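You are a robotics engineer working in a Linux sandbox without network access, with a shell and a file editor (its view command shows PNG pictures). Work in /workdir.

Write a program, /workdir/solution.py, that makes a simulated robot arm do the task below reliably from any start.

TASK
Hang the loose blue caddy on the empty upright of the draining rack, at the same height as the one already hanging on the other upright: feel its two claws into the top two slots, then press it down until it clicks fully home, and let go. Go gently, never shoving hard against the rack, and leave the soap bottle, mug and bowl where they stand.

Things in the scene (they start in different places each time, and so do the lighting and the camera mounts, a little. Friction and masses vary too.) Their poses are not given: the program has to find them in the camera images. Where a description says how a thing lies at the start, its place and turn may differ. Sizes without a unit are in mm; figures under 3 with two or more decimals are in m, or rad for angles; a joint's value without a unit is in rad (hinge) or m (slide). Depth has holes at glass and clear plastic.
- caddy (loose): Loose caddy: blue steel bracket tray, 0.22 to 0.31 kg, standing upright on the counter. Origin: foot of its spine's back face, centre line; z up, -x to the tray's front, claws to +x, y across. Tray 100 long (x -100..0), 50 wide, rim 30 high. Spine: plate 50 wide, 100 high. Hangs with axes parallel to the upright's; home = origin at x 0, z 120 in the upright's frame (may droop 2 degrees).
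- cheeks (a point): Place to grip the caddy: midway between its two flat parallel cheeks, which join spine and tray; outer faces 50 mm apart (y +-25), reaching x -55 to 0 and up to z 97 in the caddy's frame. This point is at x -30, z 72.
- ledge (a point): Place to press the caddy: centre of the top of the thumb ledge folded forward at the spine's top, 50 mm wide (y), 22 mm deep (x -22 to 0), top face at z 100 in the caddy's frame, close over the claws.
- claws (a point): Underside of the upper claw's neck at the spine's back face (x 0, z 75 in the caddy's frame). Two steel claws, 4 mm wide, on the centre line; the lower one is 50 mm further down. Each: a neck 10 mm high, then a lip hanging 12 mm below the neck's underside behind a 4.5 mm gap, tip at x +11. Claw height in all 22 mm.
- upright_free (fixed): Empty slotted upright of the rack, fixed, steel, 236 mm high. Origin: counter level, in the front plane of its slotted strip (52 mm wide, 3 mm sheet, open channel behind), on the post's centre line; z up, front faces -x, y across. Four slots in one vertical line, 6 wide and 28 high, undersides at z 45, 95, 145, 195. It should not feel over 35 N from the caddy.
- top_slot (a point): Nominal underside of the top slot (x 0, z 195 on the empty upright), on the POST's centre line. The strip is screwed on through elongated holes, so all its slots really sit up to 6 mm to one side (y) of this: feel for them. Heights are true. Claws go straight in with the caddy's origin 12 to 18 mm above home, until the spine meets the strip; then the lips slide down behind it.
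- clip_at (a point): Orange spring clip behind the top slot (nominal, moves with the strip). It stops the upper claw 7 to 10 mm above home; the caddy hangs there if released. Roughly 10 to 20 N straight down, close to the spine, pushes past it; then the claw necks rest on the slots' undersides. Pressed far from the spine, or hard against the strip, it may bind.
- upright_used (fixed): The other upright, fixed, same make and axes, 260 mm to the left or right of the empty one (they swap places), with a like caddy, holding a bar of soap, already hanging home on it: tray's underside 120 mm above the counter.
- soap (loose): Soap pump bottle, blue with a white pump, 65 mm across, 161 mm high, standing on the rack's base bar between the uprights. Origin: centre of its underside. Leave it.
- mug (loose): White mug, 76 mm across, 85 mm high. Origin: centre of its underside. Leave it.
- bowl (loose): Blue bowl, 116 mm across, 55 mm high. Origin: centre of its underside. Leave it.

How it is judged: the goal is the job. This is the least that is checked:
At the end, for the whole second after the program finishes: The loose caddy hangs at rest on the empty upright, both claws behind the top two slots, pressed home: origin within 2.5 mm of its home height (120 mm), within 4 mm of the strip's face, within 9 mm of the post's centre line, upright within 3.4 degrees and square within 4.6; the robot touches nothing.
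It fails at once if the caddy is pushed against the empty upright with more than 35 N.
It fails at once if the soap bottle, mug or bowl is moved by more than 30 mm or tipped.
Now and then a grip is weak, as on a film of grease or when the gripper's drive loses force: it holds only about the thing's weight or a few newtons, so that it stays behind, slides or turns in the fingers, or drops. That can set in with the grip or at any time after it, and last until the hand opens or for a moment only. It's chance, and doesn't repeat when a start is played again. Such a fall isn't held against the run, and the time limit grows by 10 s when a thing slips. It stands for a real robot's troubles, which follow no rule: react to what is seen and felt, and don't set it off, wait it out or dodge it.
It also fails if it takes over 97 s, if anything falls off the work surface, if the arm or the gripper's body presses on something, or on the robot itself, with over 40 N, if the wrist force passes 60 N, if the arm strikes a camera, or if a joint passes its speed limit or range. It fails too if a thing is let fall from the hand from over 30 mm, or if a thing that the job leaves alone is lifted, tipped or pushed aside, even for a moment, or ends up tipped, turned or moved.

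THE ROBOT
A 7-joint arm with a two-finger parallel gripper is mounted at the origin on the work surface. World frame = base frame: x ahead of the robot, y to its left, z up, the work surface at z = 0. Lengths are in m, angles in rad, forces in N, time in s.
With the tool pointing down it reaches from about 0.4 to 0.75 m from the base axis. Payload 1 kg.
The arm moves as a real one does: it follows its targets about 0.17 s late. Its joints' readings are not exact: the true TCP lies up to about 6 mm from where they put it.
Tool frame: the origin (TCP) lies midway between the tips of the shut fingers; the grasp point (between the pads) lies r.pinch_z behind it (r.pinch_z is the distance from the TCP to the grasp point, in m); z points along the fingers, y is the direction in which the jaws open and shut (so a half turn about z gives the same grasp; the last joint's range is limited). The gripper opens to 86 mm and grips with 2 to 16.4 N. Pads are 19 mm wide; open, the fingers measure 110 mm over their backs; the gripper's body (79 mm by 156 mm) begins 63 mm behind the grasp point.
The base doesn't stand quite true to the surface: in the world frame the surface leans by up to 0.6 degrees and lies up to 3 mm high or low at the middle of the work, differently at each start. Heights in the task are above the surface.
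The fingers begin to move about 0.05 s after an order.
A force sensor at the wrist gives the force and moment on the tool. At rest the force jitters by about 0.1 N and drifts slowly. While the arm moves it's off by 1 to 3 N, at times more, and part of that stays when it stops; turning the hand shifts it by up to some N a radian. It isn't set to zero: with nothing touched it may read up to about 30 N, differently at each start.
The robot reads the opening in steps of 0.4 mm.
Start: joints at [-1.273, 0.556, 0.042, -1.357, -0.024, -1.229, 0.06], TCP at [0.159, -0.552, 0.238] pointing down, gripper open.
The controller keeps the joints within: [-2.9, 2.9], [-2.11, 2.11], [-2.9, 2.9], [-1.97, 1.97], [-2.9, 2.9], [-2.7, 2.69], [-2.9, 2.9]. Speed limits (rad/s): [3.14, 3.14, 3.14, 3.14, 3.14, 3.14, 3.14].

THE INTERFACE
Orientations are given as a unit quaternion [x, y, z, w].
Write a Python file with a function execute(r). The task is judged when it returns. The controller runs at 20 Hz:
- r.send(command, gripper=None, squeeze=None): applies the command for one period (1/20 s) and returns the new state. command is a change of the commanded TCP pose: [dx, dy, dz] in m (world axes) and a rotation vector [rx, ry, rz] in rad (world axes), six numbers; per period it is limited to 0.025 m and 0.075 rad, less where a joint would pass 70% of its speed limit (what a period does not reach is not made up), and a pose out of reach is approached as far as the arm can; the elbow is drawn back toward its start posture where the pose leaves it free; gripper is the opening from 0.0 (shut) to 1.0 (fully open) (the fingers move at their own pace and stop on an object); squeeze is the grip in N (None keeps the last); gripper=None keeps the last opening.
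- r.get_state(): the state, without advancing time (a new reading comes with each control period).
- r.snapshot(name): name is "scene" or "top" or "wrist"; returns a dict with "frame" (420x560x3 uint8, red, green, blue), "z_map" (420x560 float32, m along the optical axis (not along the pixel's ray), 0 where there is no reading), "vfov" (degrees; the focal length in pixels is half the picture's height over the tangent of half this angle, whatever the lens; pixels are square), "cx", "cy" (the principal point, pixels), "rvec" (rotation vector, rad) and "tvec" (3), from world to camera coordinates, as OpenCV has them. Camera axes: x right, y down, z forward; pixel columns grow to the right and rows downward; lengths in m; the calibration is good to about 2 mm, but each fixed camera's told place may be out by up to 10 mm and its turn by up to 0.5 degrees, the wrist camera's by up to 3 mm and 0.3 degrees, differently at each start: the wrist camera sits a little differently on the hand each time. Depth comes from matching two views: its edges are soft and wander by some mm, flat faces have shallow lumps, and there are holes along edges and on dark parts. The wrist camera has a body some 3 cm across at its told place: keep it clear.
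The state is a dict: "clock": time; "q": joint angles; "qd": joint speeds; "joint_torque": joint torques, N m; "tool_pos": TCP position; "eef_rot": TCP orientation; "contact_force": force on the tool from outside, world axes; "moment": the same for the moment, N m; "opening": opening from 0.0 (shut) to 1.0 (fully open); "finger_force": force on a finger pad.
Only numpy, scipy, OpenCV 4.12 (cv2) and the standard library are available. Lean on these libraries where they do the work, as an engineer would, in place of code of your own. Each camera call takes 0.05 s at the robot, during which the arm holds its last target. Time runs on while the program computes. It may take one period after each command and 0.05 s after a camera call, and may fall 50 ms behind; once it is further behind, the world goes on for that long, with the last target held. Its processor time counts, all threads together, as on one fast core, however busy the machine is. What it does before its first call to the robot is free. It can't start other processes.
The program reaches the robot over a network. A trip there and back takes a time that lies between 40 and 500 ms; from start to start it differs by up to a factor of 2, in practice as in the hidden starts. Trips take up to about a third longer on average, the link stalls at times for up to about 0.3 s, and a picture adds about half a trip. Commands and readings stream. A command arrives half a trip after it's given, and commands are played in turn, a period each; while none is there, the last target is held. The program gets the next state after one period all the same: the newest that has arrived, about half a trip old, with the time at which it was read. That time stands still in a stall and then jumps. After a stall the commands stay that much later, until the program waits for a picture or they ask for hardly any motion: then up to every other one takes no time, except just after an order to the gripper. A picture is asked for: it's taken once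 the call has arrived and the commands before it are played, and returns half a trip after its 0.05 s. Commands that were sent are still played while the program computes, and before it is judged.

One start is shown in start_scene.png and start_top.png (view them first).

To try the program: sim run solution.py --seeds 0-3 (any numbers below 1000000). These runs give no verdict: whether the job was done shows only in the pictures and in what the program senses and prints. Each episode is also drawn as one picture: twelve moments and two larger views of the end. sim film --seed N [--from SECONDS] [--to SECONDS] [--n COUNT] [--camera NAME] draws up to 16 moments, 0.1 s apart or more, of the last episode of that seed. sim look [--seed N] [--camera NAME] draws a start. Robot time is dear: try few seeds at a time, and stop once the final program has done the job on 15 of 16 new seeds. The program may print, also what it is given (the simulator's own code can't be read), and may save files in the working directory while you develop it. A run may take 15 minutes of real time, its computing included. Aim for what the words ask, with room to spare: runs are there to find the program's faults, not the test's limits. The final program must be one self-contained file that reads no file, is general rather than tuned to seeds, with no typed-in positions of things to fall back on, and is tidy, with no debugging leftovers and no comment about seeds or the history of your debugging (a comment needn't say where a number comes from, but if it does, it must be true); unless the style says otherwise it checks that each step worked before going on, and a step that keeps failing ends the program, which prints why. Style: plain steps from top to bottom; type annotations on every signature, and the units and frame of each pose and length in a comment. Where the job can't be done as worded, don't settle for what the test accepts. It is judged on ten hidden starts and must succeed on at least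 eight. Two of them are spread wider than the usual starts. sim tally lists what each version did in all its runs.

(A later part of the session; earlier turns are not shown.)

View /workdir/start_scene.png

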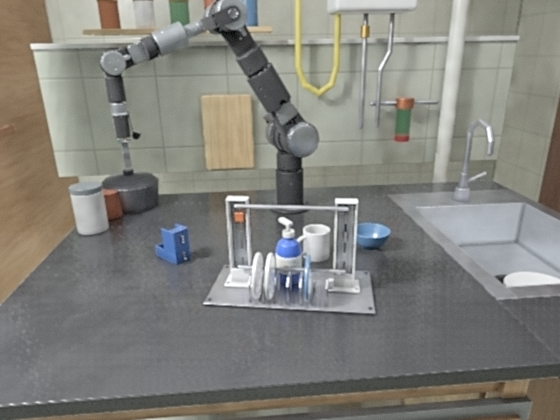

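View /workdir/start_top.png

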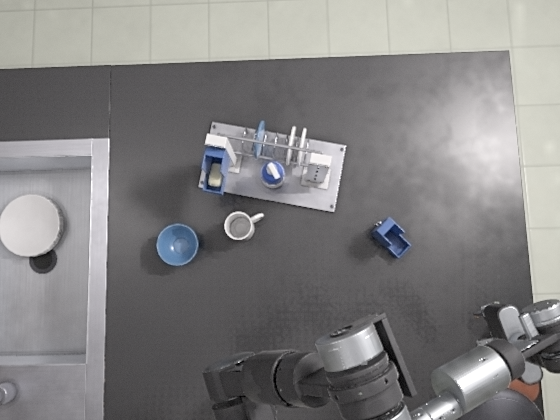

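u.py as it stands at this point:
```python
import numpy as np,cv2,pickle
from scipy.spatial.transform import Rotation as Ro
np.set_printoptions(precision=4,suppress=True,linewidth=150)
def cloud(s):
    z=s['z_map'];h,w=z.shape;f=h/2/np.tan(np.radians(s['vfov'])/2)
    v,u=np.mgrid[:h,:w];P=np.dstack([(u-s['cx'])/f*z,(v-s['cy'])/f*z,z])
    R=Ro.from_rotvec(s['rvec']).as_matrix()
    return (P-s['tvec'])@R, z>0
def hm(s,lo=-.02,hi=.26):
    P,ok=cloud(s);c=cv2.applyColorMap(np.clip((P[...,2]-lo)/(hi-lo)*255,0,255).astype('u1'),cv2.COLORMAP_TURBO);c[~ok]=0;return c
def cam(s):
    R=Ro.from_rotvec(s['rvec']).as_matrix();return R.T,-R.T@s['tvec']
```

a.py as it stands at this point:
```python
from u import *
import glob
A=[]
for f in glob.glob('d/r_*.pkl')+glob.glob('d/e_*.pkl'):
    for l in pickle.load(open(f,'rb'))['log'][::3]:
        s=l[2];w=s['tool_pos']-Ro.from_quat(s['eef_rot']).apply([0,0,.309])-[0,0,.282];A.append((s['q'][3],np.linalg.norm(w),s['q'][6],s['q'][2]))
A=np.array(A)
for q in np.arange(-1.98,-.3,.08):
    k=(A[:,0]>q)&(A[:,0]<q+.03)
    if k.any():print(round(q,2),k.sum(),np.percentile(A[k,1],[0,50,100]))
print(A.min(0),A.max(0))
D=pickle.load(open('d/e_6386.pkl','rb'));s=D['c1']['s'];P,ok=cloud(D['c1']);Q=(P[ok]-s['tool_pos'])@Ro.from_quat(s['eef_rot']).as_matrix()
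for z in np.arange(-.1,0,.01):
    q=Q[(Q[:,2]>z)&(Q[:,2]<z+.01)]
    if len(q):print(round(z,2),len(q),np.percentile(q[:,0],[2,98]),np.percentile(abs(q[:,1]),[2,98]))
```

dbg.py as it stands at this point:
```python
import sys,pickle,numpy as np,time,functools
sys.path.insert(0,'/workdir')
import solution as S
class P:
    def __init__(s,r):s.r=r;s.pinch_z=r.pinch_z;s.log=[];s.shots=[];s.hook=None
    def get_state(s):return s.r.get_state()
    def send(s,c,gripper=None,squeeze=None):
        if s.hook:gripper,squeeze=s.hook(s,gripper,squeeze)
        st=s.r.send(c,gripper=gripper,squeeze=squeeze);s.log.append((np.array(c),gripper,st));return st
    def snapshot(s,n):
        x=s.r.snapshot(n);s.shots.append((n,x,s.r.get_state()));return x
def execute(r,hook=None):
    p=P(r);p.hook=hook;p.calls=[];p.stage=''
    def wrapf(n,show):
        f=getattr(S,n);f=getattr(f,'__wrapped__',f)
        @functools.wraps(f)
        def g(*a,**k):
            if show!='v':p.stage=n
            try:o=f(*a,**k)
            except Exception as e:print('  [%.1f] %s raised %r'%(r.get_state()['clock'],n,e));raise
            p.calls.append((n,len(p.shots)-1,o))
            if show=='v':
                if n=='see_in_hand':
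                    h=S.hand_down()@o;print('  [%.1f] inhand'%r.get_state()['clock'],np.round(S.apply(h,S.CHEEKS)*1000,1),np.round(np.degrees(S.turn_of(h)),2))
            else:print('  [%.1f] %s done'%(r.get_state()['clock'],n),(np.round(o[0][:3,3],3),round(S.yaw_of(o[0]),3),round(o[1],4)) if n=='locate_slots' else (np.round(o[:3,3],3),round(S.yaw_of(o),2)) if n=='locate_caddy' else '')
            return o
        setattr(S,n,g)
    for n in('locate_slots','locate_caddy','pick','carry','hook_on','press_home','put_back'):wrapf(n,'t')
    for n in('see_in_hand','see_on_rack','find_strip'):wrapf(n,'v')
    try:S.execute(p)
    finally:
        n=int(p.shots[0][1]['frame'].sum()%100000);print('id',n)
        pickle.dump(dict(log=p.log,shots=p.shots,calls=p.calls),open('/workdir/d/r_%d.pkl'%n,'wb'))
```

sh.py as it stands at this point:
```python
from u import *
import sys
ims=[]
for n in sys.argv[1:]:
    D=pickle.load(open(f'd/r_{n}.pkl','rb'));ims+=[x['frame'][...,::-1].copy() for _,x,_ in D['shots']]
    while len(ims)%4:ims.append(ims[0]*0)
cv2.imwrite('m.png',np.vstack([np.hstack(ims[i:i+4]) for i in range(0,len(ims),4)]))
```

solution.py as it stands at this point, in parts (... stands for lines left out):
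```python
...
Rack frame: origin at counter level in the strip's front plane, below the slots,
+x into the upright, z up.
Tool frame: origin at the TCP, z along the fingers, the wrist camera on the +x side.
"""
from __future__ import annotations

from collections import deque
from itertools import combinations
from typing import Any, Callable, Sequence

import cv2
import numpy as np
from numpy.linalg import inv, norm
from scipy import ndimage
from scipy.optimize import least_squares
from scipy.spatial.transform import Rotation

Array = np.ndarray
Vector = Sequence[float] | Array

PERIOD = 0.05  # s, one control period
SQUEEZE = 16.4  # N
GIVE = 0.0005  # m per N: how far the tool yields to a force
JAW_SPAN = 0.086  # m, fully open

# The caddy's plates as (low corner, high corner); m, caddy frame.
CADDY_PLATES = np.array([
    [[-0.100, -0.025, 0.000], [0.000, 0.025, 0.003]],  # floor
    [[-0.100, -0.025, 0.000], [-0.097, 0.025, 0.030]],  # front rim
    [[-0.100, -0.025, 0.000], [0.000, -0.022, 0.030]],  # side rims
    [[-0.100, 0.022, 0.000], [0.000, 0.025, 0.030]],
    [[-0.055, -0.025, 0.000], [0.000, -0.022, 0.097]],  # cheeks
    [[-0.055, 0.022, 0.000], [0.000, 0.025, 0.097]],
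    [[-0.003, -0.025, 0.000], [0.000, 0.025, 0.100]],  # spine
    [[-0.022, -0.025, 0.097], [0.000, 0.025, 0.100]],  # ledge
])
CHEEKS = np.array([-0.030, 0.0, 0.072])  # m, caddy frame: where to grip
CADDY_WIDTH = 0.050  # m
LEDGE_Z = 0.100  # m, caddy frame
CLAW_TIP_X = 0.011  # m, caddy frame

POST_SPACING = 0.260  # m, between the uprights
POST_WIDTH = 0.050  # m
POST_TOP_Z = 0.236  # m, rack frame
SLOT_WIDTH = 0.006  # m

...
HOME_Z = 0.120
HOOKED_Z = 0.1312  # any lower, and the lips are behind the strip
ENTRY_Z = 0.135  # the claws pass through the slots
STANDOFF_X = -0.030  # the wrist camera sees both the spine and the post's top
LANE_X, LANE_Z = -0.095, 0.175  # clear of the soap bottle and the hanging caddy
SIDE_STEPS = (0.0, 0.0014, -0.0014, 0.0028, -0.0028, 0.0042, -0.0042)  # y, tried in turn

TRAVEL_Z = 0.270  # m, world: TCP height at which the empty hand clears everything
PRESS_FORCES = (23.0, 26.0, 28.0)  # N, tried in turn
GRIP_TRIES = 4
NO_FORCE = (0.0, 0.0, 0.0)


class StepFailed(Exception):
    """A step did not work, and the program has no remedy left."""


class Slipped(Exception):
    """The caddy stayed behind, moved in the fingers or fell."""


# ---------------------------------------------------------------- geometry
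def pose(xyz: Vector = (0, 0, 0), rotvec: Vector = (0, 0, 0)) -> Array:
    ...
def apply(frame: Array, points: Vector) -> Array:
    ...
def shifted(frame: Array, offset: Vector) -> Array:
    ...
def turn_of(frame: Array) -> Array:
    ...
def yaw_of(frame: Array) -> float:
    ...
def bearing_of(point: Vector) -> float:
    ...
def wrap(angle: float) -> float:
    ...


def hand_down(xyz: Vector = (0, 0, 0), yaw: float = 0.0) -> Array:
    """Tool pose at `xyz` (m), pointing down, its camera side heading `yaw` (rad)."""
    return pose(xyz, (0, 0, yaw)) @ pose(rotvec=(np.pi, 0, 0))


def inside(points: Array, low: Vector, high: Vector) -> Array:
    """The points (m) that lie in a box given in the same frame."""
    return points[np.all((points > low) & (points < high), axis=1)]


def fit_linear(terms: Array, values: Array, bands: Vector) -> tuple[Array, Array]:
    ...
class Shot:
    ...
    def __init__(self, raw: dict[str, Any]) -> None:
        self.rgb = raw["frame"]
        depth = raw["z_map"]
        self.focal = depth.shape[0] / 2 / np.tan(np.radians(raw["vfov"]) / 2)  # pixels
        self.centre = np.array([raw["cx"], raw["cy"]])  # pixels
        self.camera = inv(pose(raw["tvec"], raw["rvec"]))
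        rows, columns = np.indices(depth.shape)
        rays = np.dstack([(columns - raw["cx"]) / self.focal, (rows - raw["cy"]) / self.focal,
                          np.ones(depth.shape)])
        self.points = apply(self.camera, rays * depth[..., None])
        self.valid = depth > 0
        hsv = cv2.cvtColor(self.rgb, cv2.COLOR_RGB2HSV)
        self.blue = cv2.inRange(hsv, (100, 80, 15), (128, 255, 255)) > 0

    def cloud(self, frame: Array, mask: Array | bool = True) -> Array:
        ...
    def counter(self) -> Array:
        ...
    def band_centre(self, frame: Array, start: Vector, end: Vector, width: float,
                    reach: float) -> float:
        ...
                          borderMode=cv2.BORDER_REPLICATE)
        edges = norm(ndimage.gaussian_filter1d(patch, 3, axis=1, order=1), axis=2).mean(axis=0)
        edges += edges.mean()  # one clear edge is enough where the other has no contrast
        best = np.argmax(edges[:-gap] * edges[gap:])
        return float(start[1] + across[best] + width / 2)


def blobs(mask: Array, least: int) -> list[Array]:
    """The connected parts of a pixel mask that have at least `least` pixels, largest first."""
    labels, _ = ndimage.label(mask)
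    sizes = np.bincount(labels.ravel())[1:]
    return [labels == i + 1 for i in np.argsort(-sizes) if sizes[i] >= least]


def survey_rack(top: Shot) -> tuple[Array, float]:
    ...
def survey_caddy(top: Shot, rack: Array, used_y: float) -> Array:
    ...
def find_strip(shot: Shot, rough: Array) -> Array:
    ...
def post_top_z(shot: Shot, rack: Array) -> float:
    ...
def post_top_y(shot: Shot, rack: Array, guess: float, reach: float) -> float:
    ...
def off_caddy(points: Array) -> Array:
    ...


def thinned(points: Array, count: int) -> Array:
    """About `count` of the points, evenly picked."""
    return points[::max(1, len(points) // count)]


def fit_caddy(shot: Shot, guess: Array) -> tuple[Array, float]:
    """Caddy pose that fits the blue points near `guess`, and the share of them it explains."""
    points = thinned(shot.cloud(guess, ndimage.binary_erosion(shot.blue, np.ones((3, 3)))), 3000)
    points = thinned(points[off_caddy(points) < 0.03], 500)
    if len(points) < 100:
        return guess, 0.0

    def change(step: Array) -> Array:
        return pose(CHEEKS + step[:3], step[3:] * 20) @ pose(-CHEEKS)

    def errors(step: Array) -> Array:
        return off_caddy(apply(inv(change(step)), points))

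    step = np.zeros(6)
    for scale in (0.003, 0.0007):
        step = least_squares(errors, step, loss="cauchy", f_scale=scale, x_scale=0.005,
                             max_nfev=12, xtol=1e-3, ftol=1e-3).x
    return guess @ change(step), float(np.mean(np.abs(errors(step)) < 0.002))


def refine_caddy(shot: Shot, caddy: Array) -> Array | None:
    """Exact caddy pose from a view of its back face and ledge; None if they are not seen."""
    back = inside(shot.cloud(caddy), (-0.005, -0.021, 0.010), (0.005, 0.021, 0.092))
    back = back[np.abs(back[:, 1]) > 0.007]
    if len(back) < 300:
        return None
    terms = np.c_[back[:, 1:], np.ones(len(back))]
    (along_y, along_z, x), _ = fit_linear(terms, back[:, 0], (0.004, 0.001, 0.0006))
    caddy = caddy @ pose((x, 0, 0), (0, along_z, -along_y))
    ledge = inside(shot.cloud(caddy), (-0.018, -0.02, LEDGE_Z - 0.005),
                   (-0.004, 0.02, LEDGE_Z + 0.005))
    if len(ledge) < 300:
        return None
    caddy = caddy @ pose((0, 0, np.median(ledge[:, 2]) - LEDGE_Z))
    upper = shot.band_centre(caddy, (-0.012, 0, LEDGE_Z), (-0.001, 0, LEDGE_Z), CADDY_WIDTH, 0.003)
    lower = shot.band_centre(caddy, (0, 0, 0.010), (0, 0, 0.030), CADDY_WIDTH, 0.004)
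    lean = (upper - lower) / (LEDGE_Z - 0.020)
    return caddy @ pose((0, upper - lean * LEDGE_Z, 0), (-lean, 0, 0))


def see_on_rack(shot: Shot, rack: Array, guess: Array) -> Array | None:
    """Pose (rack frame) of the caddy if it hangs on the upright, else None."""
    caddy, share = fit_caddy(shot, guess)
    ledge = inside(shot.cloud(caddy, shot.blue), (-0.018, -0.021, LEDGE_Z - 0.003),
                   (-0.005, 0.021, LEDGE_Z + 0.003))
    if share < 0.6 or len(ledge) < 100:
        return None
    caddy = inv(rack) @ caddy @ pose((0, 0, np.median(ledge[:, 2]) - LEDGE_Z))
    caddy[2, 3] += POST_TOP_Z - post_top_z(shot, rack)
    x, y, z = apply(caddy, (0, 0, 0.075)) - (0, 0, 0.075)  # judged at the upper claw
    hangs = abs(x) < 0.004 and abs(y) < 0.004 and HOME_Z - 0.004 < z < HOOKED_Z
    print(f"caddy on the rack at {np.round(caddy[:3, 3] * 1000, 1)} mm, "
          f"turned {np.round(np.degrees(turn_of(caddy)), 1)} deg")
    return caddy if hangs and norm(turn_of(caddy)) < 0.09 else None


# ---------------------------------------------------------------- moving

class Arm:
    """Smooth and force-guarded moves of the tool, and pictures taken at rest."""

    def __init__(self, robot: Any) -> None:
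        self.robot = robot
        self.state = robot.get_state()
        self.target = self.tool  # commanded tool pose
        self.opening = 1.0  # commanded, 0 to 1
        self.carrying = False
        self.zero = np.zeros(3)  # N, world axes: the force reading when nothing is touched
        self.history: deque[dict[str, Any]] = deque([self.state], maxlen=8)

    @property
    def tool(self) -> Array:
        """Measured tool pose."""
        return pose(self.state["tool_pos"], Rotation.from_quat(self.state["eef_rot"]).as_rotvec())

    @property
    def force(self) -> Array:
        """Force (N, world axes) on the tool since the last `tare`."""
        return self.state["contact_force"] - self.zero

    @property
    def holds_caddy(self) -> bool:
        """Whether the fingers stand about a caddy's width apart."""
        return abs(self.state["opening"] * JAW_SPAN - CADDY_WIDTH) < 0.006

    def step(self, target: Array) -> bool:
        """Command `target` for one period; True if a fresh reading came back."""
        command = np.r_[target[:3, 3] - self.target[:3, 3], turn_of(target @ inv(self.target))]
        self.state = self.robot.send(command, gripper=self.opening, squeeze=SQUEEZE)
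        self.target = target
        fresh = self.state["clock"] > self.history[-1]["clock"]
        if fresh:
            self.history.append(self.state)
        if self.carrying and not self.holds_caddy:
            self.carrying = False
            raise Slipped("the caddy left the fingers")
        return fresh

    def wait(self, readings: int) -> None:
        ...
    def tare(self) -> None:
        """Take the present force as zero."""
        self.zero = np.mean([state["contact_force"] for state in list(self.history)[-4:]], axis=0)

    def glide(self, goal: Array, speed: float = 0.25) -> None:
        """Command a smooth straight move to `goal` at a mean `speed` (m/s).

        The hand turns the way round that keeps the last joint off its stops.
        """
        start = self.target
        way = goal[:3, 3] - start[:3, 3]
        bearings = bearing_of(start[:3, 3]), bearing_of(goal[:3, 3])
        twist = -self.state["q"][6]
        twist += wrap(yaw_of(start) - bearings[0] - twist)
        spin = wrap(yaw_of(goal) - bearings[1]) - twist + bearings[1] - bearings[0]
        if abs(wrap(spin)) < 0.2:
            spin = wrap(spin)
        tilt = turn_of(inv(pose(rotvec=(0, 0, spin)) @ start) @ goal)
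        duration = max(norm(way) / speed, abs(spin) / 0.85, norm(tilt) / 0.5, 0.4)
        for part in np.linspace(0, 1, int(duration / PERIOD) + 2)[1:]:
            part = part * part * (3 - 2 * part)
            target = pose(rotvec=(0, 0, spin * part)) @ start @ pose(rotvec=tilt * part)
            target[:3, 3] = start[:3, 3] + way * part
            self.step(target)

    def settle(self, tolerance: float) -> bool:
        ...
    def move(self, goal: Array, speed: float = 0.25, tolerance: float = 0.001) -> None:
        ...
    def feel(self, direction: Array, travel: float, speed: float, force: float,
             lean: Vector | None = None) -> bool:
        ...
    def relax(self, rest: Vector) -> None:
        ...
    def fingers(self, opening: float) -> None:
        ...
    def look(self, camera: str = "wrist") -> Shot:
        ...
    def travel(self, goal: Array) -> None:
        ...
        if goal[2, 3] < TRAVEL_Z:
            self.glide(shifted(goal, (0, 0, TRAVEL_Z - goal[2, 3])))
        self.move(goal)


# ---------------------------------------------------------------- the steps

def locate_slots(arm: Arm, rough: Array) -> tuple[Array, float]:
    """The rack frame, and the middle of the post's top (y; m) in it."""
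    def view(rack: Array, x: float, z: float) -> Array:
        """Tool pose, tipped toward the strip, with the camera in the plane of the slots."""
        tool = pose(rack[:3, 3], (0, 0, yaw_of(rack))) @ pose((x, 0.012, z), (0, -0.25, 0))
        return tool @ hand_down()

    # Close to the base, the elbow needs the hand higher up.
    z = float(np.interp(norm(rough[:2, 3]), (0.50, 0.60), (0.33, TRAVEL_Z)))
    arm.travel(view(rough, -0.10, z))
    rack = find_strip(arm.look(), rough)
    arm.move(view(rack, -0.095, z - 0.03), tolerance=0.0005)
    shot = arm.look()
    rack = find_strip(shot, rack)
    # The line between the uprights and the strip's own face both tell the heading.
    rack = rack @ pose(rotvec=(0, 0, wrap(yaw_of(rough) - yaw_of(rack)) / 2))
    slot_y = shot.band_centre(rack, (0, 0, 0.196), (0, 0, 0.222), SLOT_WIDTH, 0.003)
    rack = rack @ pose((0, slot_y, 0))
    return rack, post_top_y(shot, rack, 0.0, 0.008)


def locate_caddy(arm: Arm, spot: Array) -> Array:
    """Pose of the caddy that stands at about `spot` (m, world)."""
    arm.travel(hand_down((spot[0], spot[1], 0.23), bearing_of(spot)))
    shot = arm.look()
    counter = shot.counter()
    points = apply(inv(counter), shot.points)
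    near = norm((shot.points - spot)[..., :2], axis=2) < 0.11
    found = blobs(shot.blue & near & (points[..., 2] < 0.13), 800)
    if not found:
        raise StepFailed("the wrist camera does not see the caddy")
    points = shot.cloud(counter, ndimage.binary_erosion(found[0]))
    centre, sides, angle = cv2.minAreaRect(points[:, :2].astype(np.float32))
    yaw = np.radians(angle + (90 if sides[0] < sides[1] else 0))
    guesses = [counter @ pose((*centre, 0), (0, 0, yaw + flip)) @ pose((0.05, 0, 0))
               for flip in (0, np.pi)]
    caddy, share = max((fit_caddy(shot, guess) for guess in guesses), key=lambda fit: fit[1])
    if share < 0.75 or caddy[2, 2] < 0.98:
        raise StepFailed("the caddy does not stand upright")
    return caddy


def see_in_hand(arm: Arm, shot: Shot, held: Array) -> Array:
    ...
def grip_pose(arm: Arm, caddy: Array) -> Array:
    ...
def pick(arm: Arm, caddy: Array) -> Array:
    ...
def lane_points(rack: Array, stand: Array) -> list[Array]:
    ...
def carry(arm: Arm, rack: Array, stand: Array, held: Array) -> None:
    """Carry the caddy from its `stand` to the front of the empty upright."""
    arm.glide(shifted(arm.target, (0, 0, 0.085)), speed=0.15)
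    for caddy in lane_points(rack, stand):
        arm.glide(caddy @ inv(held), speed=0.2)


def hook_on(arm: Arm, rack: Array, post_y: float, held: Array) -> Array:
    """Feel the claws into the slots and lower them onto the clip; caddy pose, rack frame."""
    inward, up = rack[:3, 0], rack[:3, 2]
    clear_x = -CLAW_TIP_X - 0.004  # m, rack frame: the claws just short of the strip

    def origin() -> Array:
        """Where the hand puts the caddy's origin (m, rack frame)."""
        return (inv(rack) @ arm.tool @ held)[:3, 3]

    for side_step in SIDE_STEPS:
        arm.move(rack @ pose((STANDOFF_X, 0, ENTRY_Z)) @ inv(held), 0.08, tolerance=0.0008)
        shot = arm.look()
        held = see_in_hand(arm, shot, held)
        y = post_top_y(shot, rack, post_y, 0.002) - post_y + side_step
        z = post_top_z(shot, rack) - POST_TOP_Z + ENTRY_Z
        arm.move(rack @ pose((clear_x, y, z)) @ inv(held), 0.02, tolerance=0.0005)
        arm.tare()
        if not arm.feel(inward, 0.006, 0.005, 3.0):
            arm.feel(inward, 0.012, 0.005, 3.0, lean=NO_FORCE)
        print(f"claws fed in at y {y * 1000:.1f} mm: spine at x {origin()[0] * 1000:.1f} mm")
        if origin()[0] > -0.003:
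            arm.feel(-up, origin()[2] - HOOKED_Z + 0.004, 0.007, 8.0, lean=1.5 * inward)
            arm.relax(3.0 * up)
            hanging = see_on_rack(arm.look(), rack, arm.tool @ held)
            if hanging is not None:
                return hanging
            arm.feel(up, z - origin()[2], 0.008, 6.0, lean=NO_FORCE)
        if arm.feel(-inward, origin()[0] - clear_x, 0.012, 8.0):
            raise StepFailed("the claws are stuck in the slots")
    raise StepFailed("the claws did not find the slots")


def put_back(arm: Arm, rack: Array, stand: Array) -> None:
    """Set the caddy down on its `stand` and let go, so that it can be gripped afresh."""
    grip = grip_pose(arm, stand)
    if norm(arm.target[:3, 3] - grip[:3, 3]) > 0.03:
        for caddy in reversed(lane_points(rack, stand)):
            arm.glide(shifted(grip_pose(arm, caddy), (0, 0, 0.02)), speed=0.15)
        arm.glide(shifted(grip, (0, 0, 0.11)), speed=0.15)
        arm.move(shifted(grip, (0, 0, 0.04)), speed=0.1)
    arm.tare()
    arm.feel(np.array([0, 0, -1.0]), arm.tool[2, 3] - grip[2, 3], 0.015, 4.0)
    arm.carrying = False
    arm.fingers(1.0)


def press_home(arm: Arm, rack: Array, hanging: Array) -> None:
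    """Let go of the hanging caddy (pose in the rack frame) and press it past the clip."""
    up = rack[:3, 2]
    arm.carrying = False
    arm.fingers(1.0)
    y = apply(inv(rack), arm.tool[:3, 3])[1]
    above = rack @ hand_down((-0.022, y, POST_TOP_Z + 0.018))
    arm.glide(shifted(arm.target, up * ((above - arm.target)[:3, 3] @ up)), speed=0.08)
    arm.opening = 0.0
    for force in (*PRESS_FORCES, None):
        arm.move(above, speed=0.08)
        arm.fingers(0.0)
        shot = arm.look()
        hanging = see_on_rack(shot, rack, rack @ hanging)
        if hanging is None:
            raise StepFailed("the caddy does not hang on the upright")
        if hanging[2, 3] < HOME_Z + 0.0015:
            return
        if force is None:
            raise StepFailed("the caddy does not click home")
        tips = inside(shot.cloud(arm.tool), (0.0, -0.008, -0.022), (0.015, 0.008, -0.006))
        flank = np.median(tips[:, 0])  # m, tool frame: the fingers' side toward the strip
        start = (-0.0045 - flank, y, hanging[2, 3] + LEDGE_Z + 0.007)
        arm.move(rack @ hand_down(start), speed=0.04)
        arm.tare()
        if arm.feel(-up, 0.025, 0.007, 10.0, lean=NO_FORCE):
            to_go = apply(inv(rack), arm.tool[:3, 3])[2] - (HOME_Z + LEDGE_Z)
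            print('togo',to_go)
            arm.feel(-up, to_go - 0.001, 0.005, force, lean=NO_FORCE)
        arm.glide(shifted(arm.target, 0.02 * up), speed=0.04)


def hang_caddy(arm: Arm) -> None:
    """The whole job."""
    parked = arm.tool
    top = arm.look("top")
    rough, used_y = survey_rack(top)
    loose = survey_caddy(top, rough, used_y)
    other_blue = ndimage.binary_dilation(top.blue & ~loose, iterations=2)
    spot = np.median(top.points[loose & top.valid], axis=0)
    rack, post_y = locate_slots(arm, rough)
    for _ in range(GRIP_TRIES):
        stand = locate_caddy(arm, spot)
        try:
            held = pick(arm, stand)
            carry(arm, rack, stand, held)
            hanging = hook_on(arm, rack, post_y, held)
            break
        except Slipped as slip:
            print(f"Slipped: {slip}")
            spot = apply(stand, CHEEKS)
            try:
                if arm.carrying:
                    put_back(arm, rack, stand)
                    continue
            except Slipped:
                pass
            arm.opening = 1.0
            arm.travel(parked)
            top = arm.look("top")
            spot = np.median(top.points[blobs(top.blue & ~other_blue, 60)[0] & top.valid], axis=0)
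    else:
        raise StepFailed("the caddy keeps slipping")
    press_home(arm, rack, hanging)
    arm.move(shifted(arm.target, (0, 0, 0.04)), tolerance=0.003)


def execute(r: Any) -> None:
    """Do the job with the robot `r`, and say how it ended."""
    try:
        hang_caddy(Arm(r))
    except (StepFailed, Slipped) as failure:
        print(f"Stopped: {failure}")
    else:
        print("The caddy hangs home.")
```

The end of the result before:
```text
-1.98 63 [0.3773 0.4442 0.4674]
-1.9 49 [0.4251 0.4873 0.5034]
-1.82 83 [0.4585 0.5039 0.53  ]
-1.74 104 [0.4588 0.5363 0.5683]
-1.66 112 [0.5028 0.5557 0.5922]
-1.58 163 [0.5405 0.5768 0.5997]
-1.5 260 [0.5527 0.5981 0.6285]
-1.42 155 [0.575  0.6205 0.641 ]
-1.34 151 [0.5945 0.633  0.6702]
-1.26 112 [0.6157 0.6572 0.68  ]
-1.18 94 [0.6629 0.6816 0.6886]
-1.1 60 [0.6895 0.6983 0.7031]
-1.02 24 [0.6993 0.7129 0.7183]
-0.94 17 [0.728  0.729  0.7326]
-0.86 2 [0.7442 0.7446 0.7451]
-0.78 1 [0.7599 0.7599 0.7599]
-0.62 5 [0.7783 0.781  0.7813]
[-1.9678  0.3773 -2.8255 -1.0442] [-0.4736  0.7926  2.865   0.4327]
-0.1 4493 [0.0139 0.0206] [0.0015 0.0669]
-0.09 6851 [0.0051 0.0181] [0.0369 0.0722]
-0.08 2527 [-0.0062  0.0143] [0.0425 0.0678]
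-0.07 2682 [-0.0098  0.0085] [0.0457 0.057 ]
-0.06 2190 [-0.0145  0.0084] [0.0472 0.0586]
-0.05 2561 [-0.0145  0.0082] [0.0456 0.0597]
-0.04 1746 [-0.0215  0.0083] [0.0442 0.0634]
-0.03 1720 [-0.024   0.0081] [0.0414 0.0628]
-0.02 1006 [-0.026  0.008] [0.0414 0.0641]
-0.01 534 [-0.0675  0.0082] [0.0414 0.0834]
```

```bash
cd /workdir; cp solution.py v1.py; python3 - <<'E'
s=open('solution.py').read()
def rep(a,b,new):
    global s
    i=s.index(a);j=s.index(b,i) if b else len(s);s=s[:i]+new+s[j:]
def sub(a,b):
    global s
    assert a in s,a
    s=s.replace(a,b)
sub("from itertools import combinations\nfrom typing import Any, Callable, Sequence","from itertools import combinations, product\nfrom typing import Any, Sequence")
rep("PERIOD =","# The caddy's plates",'''PERIOD = 0.05  # s, one control period
SQUEEZE = 16.4  # N
WEAK_SQUEEZE = 12.0  # N on a pad: below this the grip is failing
JAW_SPAN = 0.086  # m, fully open
GIVE = 0.0005  # m per N: how far the tool yields to a force
NO_FORCE = (0.0, 0.0, 0.0)  # N

SHOULDER = np.array([0.0, 0.0, 0.282])  # m, world
WRIST = np.array([0.0, 0.0, -0.309])  # m, tool frame
MIN_STRETCH, MAX_STRETCH = 0.455, 0.780  # m from shoulder to wrist
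# The open hand as boxes (low corner, high corner); m, tool frame.
HAND_BOXES = np.array([
    [[-0.010, 0.043, -0.075], [0.010, 0.056, 0.000]],  # fingers
    [[-0.010, -0.056, -0.075], [0.010, -0.043, 0.000]],
    [[-0.040, -0.078, -0.160], [0.040, 0.078, -0.074]],  # body
    [[0.040, -0.010, -0.165], [0.090, 0.032, -0.128]],  # camera
    [[-0.050, -0.050, -0.370], [0.050, 0.050, -0.160]],  # wrist
])

''')
sub("CHEEKS = np",'''CADDY_CORNERS = np.array([corner for plate in CADDY_PLATES for corner in product(*plate.T)])
# How it can come to rest (rotation vectors, rad): upright, on a cheek, on its back or front.
CADDY_RESTS = ((0, 0, 0), (np.pi / 2, 0, 0), (-np.pi / 2, 0, 0), (0, np.pi / 2, 0), (0, -2.16, 0))
CHEEKS = np''')
rep("PRESS_FORCES =","\n\nclass StepFailed",'''PRESS_FORCES = (14.0, 22.0, 26.0)  # N, tried in turn
GRIP_TRIES = 5
''')
sub("def inside(",'''def stretch_of(tool: Array) -> float:
    """Distance (m) from the shoulder to the wrist for a tool pose."""
    return float(norm(apply(tool, WRIST) - SHOULDER))


def raised_into_reach(tool: Array, stretch: float = MIN_STRETCH) -> Array:
    """The tool pose, raised if need be to put the wrist `stretch` (m) from the shoulder."""
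    x, y, z = apply(tool, WRIST) - SHOULDER
    if norm((x, y, z)) >= stretch:
        return tool
    return shifted(tool, (0, 0, np.sqrt(stretch ** 2 - x * x - y * y) - z))


def inside(''')
sub("def blobs(",'''class Obstacles:
    """What a picture shows around the caddy, each point taken as solid down to the counter."""

    def __init__(self, shot: Shot, ignore: Array) -> None:
        depth = shot.cloud_depth
        crisp = cv2.morphologyEx(depth, cv2.MORPH_GRADIENT, np.ones((3, 3))) < 0.04 * depth
        points = shot.points[shot.valid & crisp & ~ignore]
        self.points = inside(points, (0.1, -0.9, -0.02), (1.0, 0.6, POST_TOP_Z + 0.015))  # m, world

    def allow(self, tool: Array, margin: float) -> bool:
        """Whether the arm reaches this tool pose, with `margin` (m) around the open hand."""
        if not MIN_STRETCH - 0.015 < stretch_of(tool) < MAX_STRETCH:
            return False
        cell, size = 0.003, 280  # m, and cells across the height map around the tool
        corner = tool[:2, 3] - cell * size / 2
        cells = ((self.points[:, :2] - corner) // cell).astype(int)
        mapped = np.all((cells >= 0) & (cells < size), axis=1)
        heights = np.zeros((size, size), np.float32)
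        np.maximum.at(heights, tuple(cells[mapped].T), self.points[mapped, 2].astype(np.float32))
        heights = ndimage.maximum_filter(heights, 2 * round(margin / cell) + 1)
        hand = apply(tool, HAND_POINTS)
        below = heights[tuple(((hand[:, :2] - corner) // cell).astype(int).T)]
        return bool(np.all(hand[:, 2] > below + margin))


def blobs(''')
sub("        depth = shot.cloud_depth\n","        depth = shot.depth\n")
sub('        depth = raw["z_map"]\n','        self.depth = depth = raw["z_map"]  # m along the optical axis\n')
sub("\n# The caddy's plates",'''HAND_POINTS = np.vstack([np.mgrid[tuple(slice(a, b, 9j) for a, b in box.T)].reshape(3, -1).T
                         for box in HAND_BOXES])

# The caddy's plates''')
sub("def refine_caddy(",'''def recognise_caddy(shot: Shot, mask: Array) -> Array:
    """Pose of the caddy that shows in the masked pixels, whichever way it rests."""
    counter = shot.counter()
    points = thinned(shot.cloud(counter, ndimage.binary_erosion(mask, iterations=2)), 200)
    guesses = []
    for rest, yaw in product(CADDY_RESTS, np.radians(np.arange(0, 360, 12))):
        heading = pose(rotvec=(0, 0, yaw))
        low, high = np.percentile(apply(inv(heading), points), (1, 99), axis=0)
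        corners = apply(pose(rotvec=rest), CADDY_CORNERS)
        offset = (low + high - corners.min(axis=0) - corners.max(axis=0)) / 2
        offset[2] = high[2] - corners[:, 2].max()
        guess = heading @ pose(offset, rest)
        misfit = np.minimum(np.abs(off_caddy(apply(inv(guess), points))), 0.01).mean()
        airborne = abs(offset[2] + corners[:, 2].min())
        guesses.append((misfit + 0.05 * airborne, counter @ guess))
    guesses.sort(key=lambda guess: guess[0])
    caddy, share = max((fit_caddy(shot, guess, mask) for _, guess in guesses[:3]),
                       key=lambda fit: fit[1])
    if share < 0.7:
        raise StepFailed("the caddy's pose cannot be made out")
    return caddy


def refine_caddy(''')
rep("def fit_caddy(","    points = thinned(points[off",'''def fit_caddy(shot: Shot, guess: Array, mask: Array) -> tuple[Array, float]:
    """Caddy pose that fits the masked pixels near `guess`, and the share of them it explains."""
    points = thinned(shot.cloud(guess, ndimage.binary_erosion(mask, np.ones((3, 3)))), 3000)
''')
rep("    caddy, share = fit_caddy(shot, guess)\n","\n\n# ---------------------------------------------------------------- moving",'''    caddy, share = fit_caddy(shot, guess, shot.blue)
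    ledge = inside(shot.cloud(caddy), (-0.018, -0.021, LEDGE_Z - 0.003),
                   (-0.006, 0.021, LEDGE_Z + 0.003))
    if share < 0.6 or len(ledge) < 100:
        return None
    caddy = inv(rack) @ caddy @ pose((0, 0, np.median(ledge[:, 2]) - LEDGE_Z))
    caddy[2, 3] += POST_TOP_Z - post_top_z(shot, rack)
    x, y, _ = apply(caddy, (0, 0, 0.075))  # m, rack frame: the root of the upper claw
    hangs = max(abs(x), abs(y)) < 0.006 and HOME_Z - 0.004 < caddy[2, 3] < HOOKED_Z
    return caddy if hangs and norm(turn_of(caddy)) < 0.12 else None
''')
sub("        self.carrying = False\n        self.zero","        self.grip_width: float | None = None  # m between the fingers while they hold the caddy\n        self.zero")
rep("    @property\n    def holds_caddy","    def step(","")
rep("        if self.carrying and not","        return fresh",'''        if self.grip_width and self.state["opening"] * JAW_SPAN < self.grip_width - 0.008:
            self.grip_width = None
            raise Slipped("the caddy left the fingers")
''')
sub("            self.step(target)\n","            self.step(raised_into_reach(target, stretch))\n")
sub("        for part in np.linspace","        stretch = min(MIN_STRETCH, stretch_of(start), stretch_of(goal)) - 1e-9\n        for part in np.linspace")
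sub("        The hand turns the way round that keeps the last joint off its stops.\n","        The hand turns the way round that keeps the last joint off its stops, and rises\n        where the line passes too close to the base for the elbow.\n")
sub("    def look(",'''    def grip(self, width: float) -> None:
        """Close the fingers on the caddy where it is `width` (m) across."""
        self.fingers(0.0)
        self.grip_width = width

    def check_grip(self) -> None:
        """Raise `Slipped` if the pads have lost their force."""
        if max(state["finger_force"] for state in list(self.history)[-4:]) < WEAK_SQUEEZE:
            raise Slipped("the grip has gone weak")

    def let_go(self) -> None:
        """Open the fingers."""
        self.grip_width = None
        self.fingers(1.0)

    def look(''')
rep("def locate_caddy(","def hook_on(",'''def search_from_top(arm: Arm, parked: Array, other_blue: Array) -> Array:
    """Where (m, world) the fallen caddy lies: the blue thing that was not there at the start."""
    arm.let_go()
    arm.travel(shifted(parked, (0, 0, TRAVEL_Z - parked[2, 3])))
    top = arm.look("top")
    found = blobs(ndimage.binary_closing(top.blue) & top.valid & ~other_blue, 60)
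    if not found:
        raise StepFailed("the fallen caddy is not in view")
    return np.median(top.points[found[0]], axis=0)


def locate_caddy(arm: Arm, spot: Array) -> tuple[Array, Obstacles]:
    """Pose of the caddy that rests at about `spot` (m, world), and what stands around it."""
    place = spot[:2] * np.clip(norm(spot[:2]), 0.42, 0.66) / norm(spot[:2])
    above_it = norm(arm.target[:2, 3] - place) < 0.06
    arm.travel(hand_down((*place, TRAVEL_Z), yaw_of(arm.target) if above_it else bearing_of(spot)))
    shot = arm.look()
    distance = norm((shot.points - spot)[..., :2], axis=2)
    near = shot.blue & (distance < 0.09) & (shot.points[..., 2] < 0.14)
    found = blobs(ndimage.binary_closing(near, iterations=2), 600)
    if not found:
        raise StepFailed("the wrist camera does not see the caddy")
    mask = max(found, key=lambda blob: np.sum(distance[blob] < 0.04))
    caddy = recognise_caddy(shot, mask)
    in_caddy = apply(inv(caddy), shot.points)
    own = np.all((in_caddy > (-0.106, -0.031, -0.006)) & (in_caddy < (0.014, 0.031, 0.106)), axis=2)
    return caddy, Obstacles(shot, own)


def grip_pose(arm: Arm, caddy: Array) -> Array:
    """Tool pose that has the pads on the cheeks of an upright caddy."""
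    return hand_down(apply(caddy, CHEEKS) - (0, 0, arm.robot.pinch_z), yaw_of(caddy))


def spare_grips(arm: Arm) -> list[tuple[Array, float]]:
    """Other ways to hold the caddy: tool pose in the caddy frame, and width (m) gripped."""
    def tool(pinch: Vector, lean: Vector, yaw: float) -> Array:
        return pose(pinch, lean) @ hand_down((0, 0, -arm.robot.pinch_z), yaw)

    across_cheeks = [(tool((-0.034, 0, 0.076), (0, lean, 0), yaw), CADDY_WIDTH)
                     for lean in (0, -0.25, -0.5, 0.25, 0.5, -0.8, 0.8, -1.1, 1.1, 1.4)
                     for yaw in (0, np.pi)]
    along_a_cheek = [(tool((-0.0275, 0.021 * side, 0.080), (-lean * side, 0, 0), yaw), 0.055)
                     for lean in (0.95, 1.1, 1.25, 1.4) for side in (1, -1)
                     for yaw in (np.pi / 2, -np.pi / 2)]
    return across_cheeks + along_a_cheek


def stand_up(arm: Arm, caddy: Array, around: Obstacles, free: Array, scene: Obstacles,
             rack: Array) -> None:
    """Fetch a caddy that is lying or hemmed in, and stand it at `free` (m, world)."""
    grips = [(grip, width) for grip, width in spare_grips(arm) if (caddy @ grip)[2, 2] < -0.72]
    usable = ((grip, width) for margin in (0.012, 0.006, 0.003) for grip, width in grips
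              if around.allow(caddy @ grip, margin))
    grip, width = next(usable, (None, 0.0))
    if grip is None:
        raise StepFailed("there is no room to grip the caddy where it lies")

    # The hand need not lean all the way: from the last bit the caddy rights itself.
    lean = np.arcsin(grip[2, 0])
    tipped = grip @ pose(rotvec=(0, np.clip(lean, -0.95, 0.95) - lean, 0))
    lowest = apply(tipped @ inv(grip), CADDY_CORNERS)[:, 2].min()
    start = (0, 0, free[2] + 0.025 - lowest) + np.r_[free[:2], 0]
    turns = sorted(np.radians(np.arange(-160, 161, 20)), key=abs)
    headings = [bearing_of(free) + turn - yaw_of(tipped) for turn in turns]
    options = (pose(start, (0, 0, heading)) @ pose(-CHEEKS * (1, 1, 0)) @ tipped
               for heading in headings)
    setting = next((tool for tool in options
                    if stretch_of(tool) > 0.52 and scene.allow(tool, 0.04)), None)
    if setting is None:
        raise StepFailed("there is no room to stand the caddy up")

    tool = caddy @ grip
    arm.move(raised_into_reach(shifted(tool, (0, 0, TRAVEL_Z - tool[2, 3]))), tolerance=0.002)
    arm.glide(shifted(tool, (0, 0, 0.05)), speed=0.1)
    arm.move(tool, speed=0.05, tolerance=0.002)
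    arm.grip(width)
    arm.glide(shifted(tool, (0, 0, 0.03)), speed=0.05)
    arm.glide(raised_into_reach(shifted(arm.target, (0, 0, 0.09) - 0.02 * rack[:3, 0])), speed=0.1)
    near_rack = apply(inv(rack), tool[:3, 3])[1] > apply(inv(rack), free)[1] + 0.08
    z = 0.34 if near_rack else 0.20  # m, world: TCP height for the way across
    arm.glide(raised_into_reach(shifted(arm.target, (0, 0, max(z - arm.target[2, 3], 0)))), 0.15)
    arm.glide(shifted(setting, (0, 0, z - setting[2, 3])), speed=0.18)
    arm.move(setting, speed=0.15, tolerance=0.003)
    arm.tare()
    arm.feel(DOWNWARD, 0.045, 0.015, 3.5)
    arm.let_go()


def see_in_hand(arm: Arm, shot: Shot, held: Array) -> Array:
    """The caddy's pose in the tool frame, checked against the expected pose `held`."""
    arm.check_grip()
    rough, share = fit_caddy(shot, arm.tool @ held, shot.blue)
    caddy = refine_caddy(shot, rough) if share > 0.6 else None
    if caddy is None:
        raise Slipped("the caddy is not seen between the fingers")
    change = inv(arm.tool @ held) @ caddy
    if norm(apply(change, CHEEKS) - CHEEKS) > 0.007 or norm(turn_of(change)) > 0.08:
        raise Slipped("the caddy has moved in the fingers")
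    return inv(arm.tool) @ caddy


def pick(arm: Arm, caddy: Array, trail: list[Array]) -> Array:
    """Grip the standing caddy by its cheeks and lift it; its pose in the tool frame."""
    arm.move(shifted(grip_pose(arm, caddy), (0, 0, 0.06)), tolerance=0.002)
    shot = arm.look()
    caddy = refine_caddy(shot, fit_caddy(shot, caddy, shot.blue)[0])
    if caddy is None:
        raise StepFailed("the caddy's back face is not seen from above it")
    arm.move(grip_pose(arm, caddy), speed=0.08)
    held = inv(arm.tool) @ caddy
    trail.append(shifted(arm.target, (0, 0, LIFT)))
    arm.grip(CADDY_WIDTH)
    arm.move(trail[0], speed=0.04, tolerance=0.002)
    return see_in_hand(arm, arm.look(), held)


def carry(arm: Arm, rack: Array, held: Array, around: Obstacles, trail: list[Array]) -> None:
    """Carry the lifted caddy to the front of the empty upright, noting the way in `trail`."""
    x, y, z = apply(inv(rack) @ arm.target @ held, CHEEKS) - CHEEKS  # m, rack frame
    tall = around.points[around.points[:, 2] > rack[2, 3] + z - 0.005]
    if np.sum(norm(tall[:, :2] - arm.target[:2, 3], axis=1) < 0.115) < 10:
        trail[0] = rack @ pose((x, y, z)) @ inv(held)  # room to turn just above the counter
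        arm.glide(trail[0])
    way = [shifted(arm.target, (0, 0, 0.09)),
           rack @ pose((min(x, LANE_X), y, LANE_Z)) @ inv(held),
           rack @ pose((LANE_X, 0, LANE_Z)) @ inv(held)]
    for tool in way:
        arm.check_grip()
        trail.append(raised_into_reach(tool))
        arm.glide(trail[-1], speed=0.18)


def put_back(arm: Arm, trail: list[Array]) -> bool:
    """Retrace `trail` and set the caddy down for a fresh grip; False if it is lost."""
    if arm.grip_width is None:
        return False
    extra = 0.035 if len(trail) > 1 else 0.0  # m higher, as the caddy may have slid down
    try:
        for tool in reversed(trail):
            arm.glide(shifted(tool, (0, 0, extra)), speed=0.15)
        arm.settle(0.003)
        arm.tare()
        arm.feel(DOWNWARD, LIFT + extra - 0.004, 0.018, 4.0)
    except Slipped:
        return False
    arm.let_go()
    return True


''')
sub("NO_FORCE = (0.0, 0.0, 0.0)  # N\n","NO_FORCE = (0.0, 0.0, 0.0)  # N\nDOWNWARD = np.array([0.0, 0.0, -1.0])  # world axes\n")
sub("PRESS_FORCES =","LIFT = 0.020  # m off the counter, where the grip is checked\nPRESS_FORCES =")
sub('''        print(f"claws fed in at y {y * 1000:.1f} mm: spine at x {origin()[0] * 1000:.1f} mm")
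''','')
sub('''            raise StepFailed("the claws are stuck in the slots")
''','''            raise StepFailed("the claws are stuck in the slots")
        print(f"The claws did not hook in {side_step * 1000:+.1f} mm from where the slots show.")
''')
i=s.index("def put_back(arm: Arm, rack");s=s[:i]+'''def press_home(arm: Arm, rack: Array, hanging: Array) -> None:
    """Let go of the hanging caddy (pose in the rack frame) and press it past the clip."""
    up = rack[:3, 2]
    y = apply(inv(rack), arm.tool[:3, 3])[1]  # m, rack frame: the hand is centred on the caddy
    above = rack @ hand_down((-0.022, y, POST_TOP_Z + 0.018))

    def inspect(guess: Array) -> tuple[Shot, Array]:
        """Look from above with shut fingers: the picture, and the caddy's pose (rack frame)."""
        arm.opening = 0.0
        arm.move(above, speed=0.08)
        arm.fingers(0.0)
        shot = arm.look()
        caddy = see_on_rack(shot, rack, rack @ guess)
        if caddy is None:
            raise StepFailed("the caddy does not hang on the upright")
        return shot, caddy

    arm.let_go()
    arm.glide(shifted(arm.target, (0, 0, above[2, 3] - arm.target[2, 3])), speed=0.08)
    shot, hanging = inspect(hanging)
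    tips = inside(shot.cloud(arm.tool), (0.0, -0.008, -0.022), (0.015, 0.008, -0.006))
    if len(tips) < 30:
        raise StepFailed("the shut fingers are not in view")
    x = -0.0045 - np.median(tips[:, 0])  # m, rack frame: the fingers just clear of the strip
    for force in PRESS_FORCES:
        arm.move(rack @ hand_down((x, y, hanging[2, 3] + LEDGE_Z + 0.007)), speed=0.04)
        arm.tare()
        arm.feel(-up, 0.022, 0.006, force, lean=NO_FORCE)
        arm.glide(shifted(arm.target, 0.02 * up), speed=0.03)
        _, hanging = inspect(hanging)
        print(f"Pressed with {force:.0f} N: {(hanging[2, 3] - HOME_Z) * 1000:+.1f} mm from home.")
        if hanging[2, 3] < HOME_Z + 0.0013:
            return
    raise StepFailed("the caddy does not click home")


def hang_caddy(arm: Arm) -> None:
    """The whole job."""
    # 1. Find the rack and the loose caddy from above, then the slots from close by.
    parked = arm.tool
    top = arm.look("top")
    rough, used_y = survey_rack(top)
    loose = survey_caddy(top, rough, used_y)
    spot = np.median(top.points[loose & top.valid], axis=0)  # m, world
    other_blue = ndimage.binary_dilation(top.blue & ~loose, iterations=2)
    scene = Obstacles(top, ndimage.binary_dilation(loose, iterations=5))
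    rack, post_y = locate_slots(arm, rough)
    # The caddy's first place is known to be free; m, world.
    free = np.r_[spot[:2] * np.clip(norm(spot[:2]), 0.50, 0.58) / norm(spot[:2]), rack[2, 3]]

    # 2. Pick the caddy up and hook it on; after a slip, start again from where it rests.
    for _ in range(GRIP_TRIES):
        caddy, around = locate_caddy(arm, spot)
        trail: list[Array] = []  # tool poses passed since the lift
        try:
            if caddy[2, 2] < 0.998 or not around.allow(grip_pose(arm, caddy), 0.006):
                print("The caddy is lying or hemmed in: standing it on the free counter.")
                stand_up(arm, caddy, around, free, scene, rack)
                spot = free
                continue
            held = pick(arm, caddy, trail)
            carry(arm, rack, held, around, trail)
            hanging = hook_on(arm, rack, post_y, held)
            break
        except Slipped as slip:
            print(f"Slipped: {slip}.")
            if put_back(arm, trail):
                spot = trail[0][:3, 3]
            else:
                spot = search_from_top(arm, parked, other_blue)
    else:
        raise StepFailed("the caddy keeps slipping")

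    # 3. Press it home and draw the hand away.
    press_home(arm, rack, hanging)
    arm.glide(shifted(arm.target, (0, 0, 0.03) - 0.03 * rack[:3, 0]), speed=0.08)
    arm.settle(0.003)


def execute(r: Any) -> None:
    """Do the job with the robot `r`, and say how it ended."""
    try:
        hang_caddy(Arm(r))
    except StepFailed as failure:
        print(f"Stopped: {failure}.")
    else:
        print("The caddy hangs home.")
'''
open('solution.py','w').write(s)
d=open('dbg.py').read()
d=d.replace("(np.round(o[:3,3],3),round(S.yaw_of(o),2))","(np.round(o[0][:3,3],3),round(S.yaw_of(o[0]),2),np.round(o[0][2,:3],2))").replace("'put_back')","'put_back','stand_up','search_from_top')")
d=d.replace("            else:print('  [%.1f] %s done'","                if n=='see_on_rack':print('  [%.1f] onrack'%r.get_state()['clock'],o if o is None else (np.round(o[:3,3]*1000,1).tolist(),np.round(np.degrees(S.turn_of(o)),1).tolist()))\n            else:print('  [%.1f] %s done'")
open('dbg.py','w').write(d)
E
cat > a.py <<'E'
from u import *
from solution import *
import solution as S,time
class R: pinch_z=.0115
class Stop(Exception):pass
class A:
    robot=R;target=hand_down()
    def travel(s,g):pass
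    def look(s):return s.shot
    def move(s,g,*a,**k):
        import inspect;f=inspect.currentframe().f_back.f_locals
        for n in('tool','setting'):print('   ',n,f[n][:3,3],'z',f[n][:3,2],'yaw-b',wrap(yaw_of(f[n])-bearing_of(f[n][:3,3])),stretch_of(f[n]))
        print('    caddy up at set',(f['setting']@inv(f['grip']))[2,:3],f['width']);raise Stop
for n in (45979,35469,69643,27077,98958,16872):
    D=pickle.load(open(f'd/r_{n}.pkl','rb'));C={c[0]:c[2] for c in D['calls']};rack,py=C['locate_slots']
    top=Shot(D['shots'][0][1]);rough,uy=survey_rack(top);loose=survey_caddy(top,rough,uy);sp=np.median(top.points[loose&top.valid],0)
    scene=Obstacles(top,ndimage.binary_dilation(loose,iterations=5));free=np.r_[sp[:2]*np.clip(norm(sp[:2]),.5,.58)/norm(sp[:2]),0]
    a=A();a.shot=Shot(D['shots'][3][1]);t=time.time();c,ar=locate_caddy(a,sp);print(n,'first',c[:3,3],c[2,:3],ar.allow(grip_pose(a,c),.006),time.time()-t)
    t2=Shot(D['shots'][-2][1]);sp=np.median(t2.points[blobs(t2.blue&t2.valid&~ndimage.binary_dilation(top.blue&~loose,iterations=2),60)[0]],0)
    a.shot=Shot(D['shots'][-1][1]);c,ar=locate_caddy(a,sp);print('  fallen',(inv(rack)@c)[:3,3],c[2,:3],ar.allow(grip_pose(a,c),.006))
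    t=time.time()
    try:stand_up(a,c,ar,free,scene,rack)
    except Stop:pass
    except StepFailed as e:print(e)
    print('   ',time.time()-t)
E
python3 a.py
```

```text
45979 first [ 0.4217 -0.4394  0.0008] [0.0082 0.0049 1.    ] False 0.46202588081359863
  fallen [-0.0411 -0.0264  0.0122] [0.0852 0.0294 0.9959] False
there is no room to grip the caddy where it lies
    0.49605774879455566
35469 first [ 0.4551 -0.4213  0.0017] [0.0071 0.0089 0.9999] False 0.5183515548706055
  fallen [-0.0302  0.001   0.0078] [ 0.0041 -0.0074  1.    ] False
there is no room to grip the caddy where it lies
    0.5075974464416504
69643 first [ 0.3706 -0.2841  0.0007] [0.0004 0.006  1.    ] False 0.30913472175598145
  fallen [-0.0221  0.0033  0.0083] [0.0004 0.0071 1.    ] False
there is no room to grip the caddy where it lies
    0.4445841312408447
27077 first [ 0.4957 -0.369  -0.0015] [-0.0028 -0.0468  0.9989] False 0.36870908737182617
  fallen [-0.0152  0.0052  0.0136] [ 0.0977 -0.0149  0.9951] False
there is no room to grip the caddy where it lies
    0.5100307464599609
98958 first [ 0.4852 -0.435   0.0063] [0.0112 0.0091 0.9999] False 0.40471553802490234
  fallen [-0.0848 -0.7647  0.0308] [0.0069 0.9999 0.0134] False
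    tool [ 0.3951 -0.528   0.0442] z [-0.1654  0.2534 -0.9531] yaw-b -0.04013231278494356 0.7549104794648767
    setting [ 0.4409 -0.3781  0.1083] z [-0.4267 -0.6925 -0.5817] yaw-b -1.4141147353993546 0.5958062000424288
    caddy up at set [0.     0.2955 0.9553] 0.055
    0.05300760269165039
16872 first [ 0.4809 -0.4072  0.0019] [-0.0095 -0.0047  0.9999] False 0.37651944160461426
  fallen [-0.0212 -0.5477  0.0278] [ 0.0062  1.     -0.0029] False
there is no room to grip the caddy where it lies
    0.25406956672668457
```

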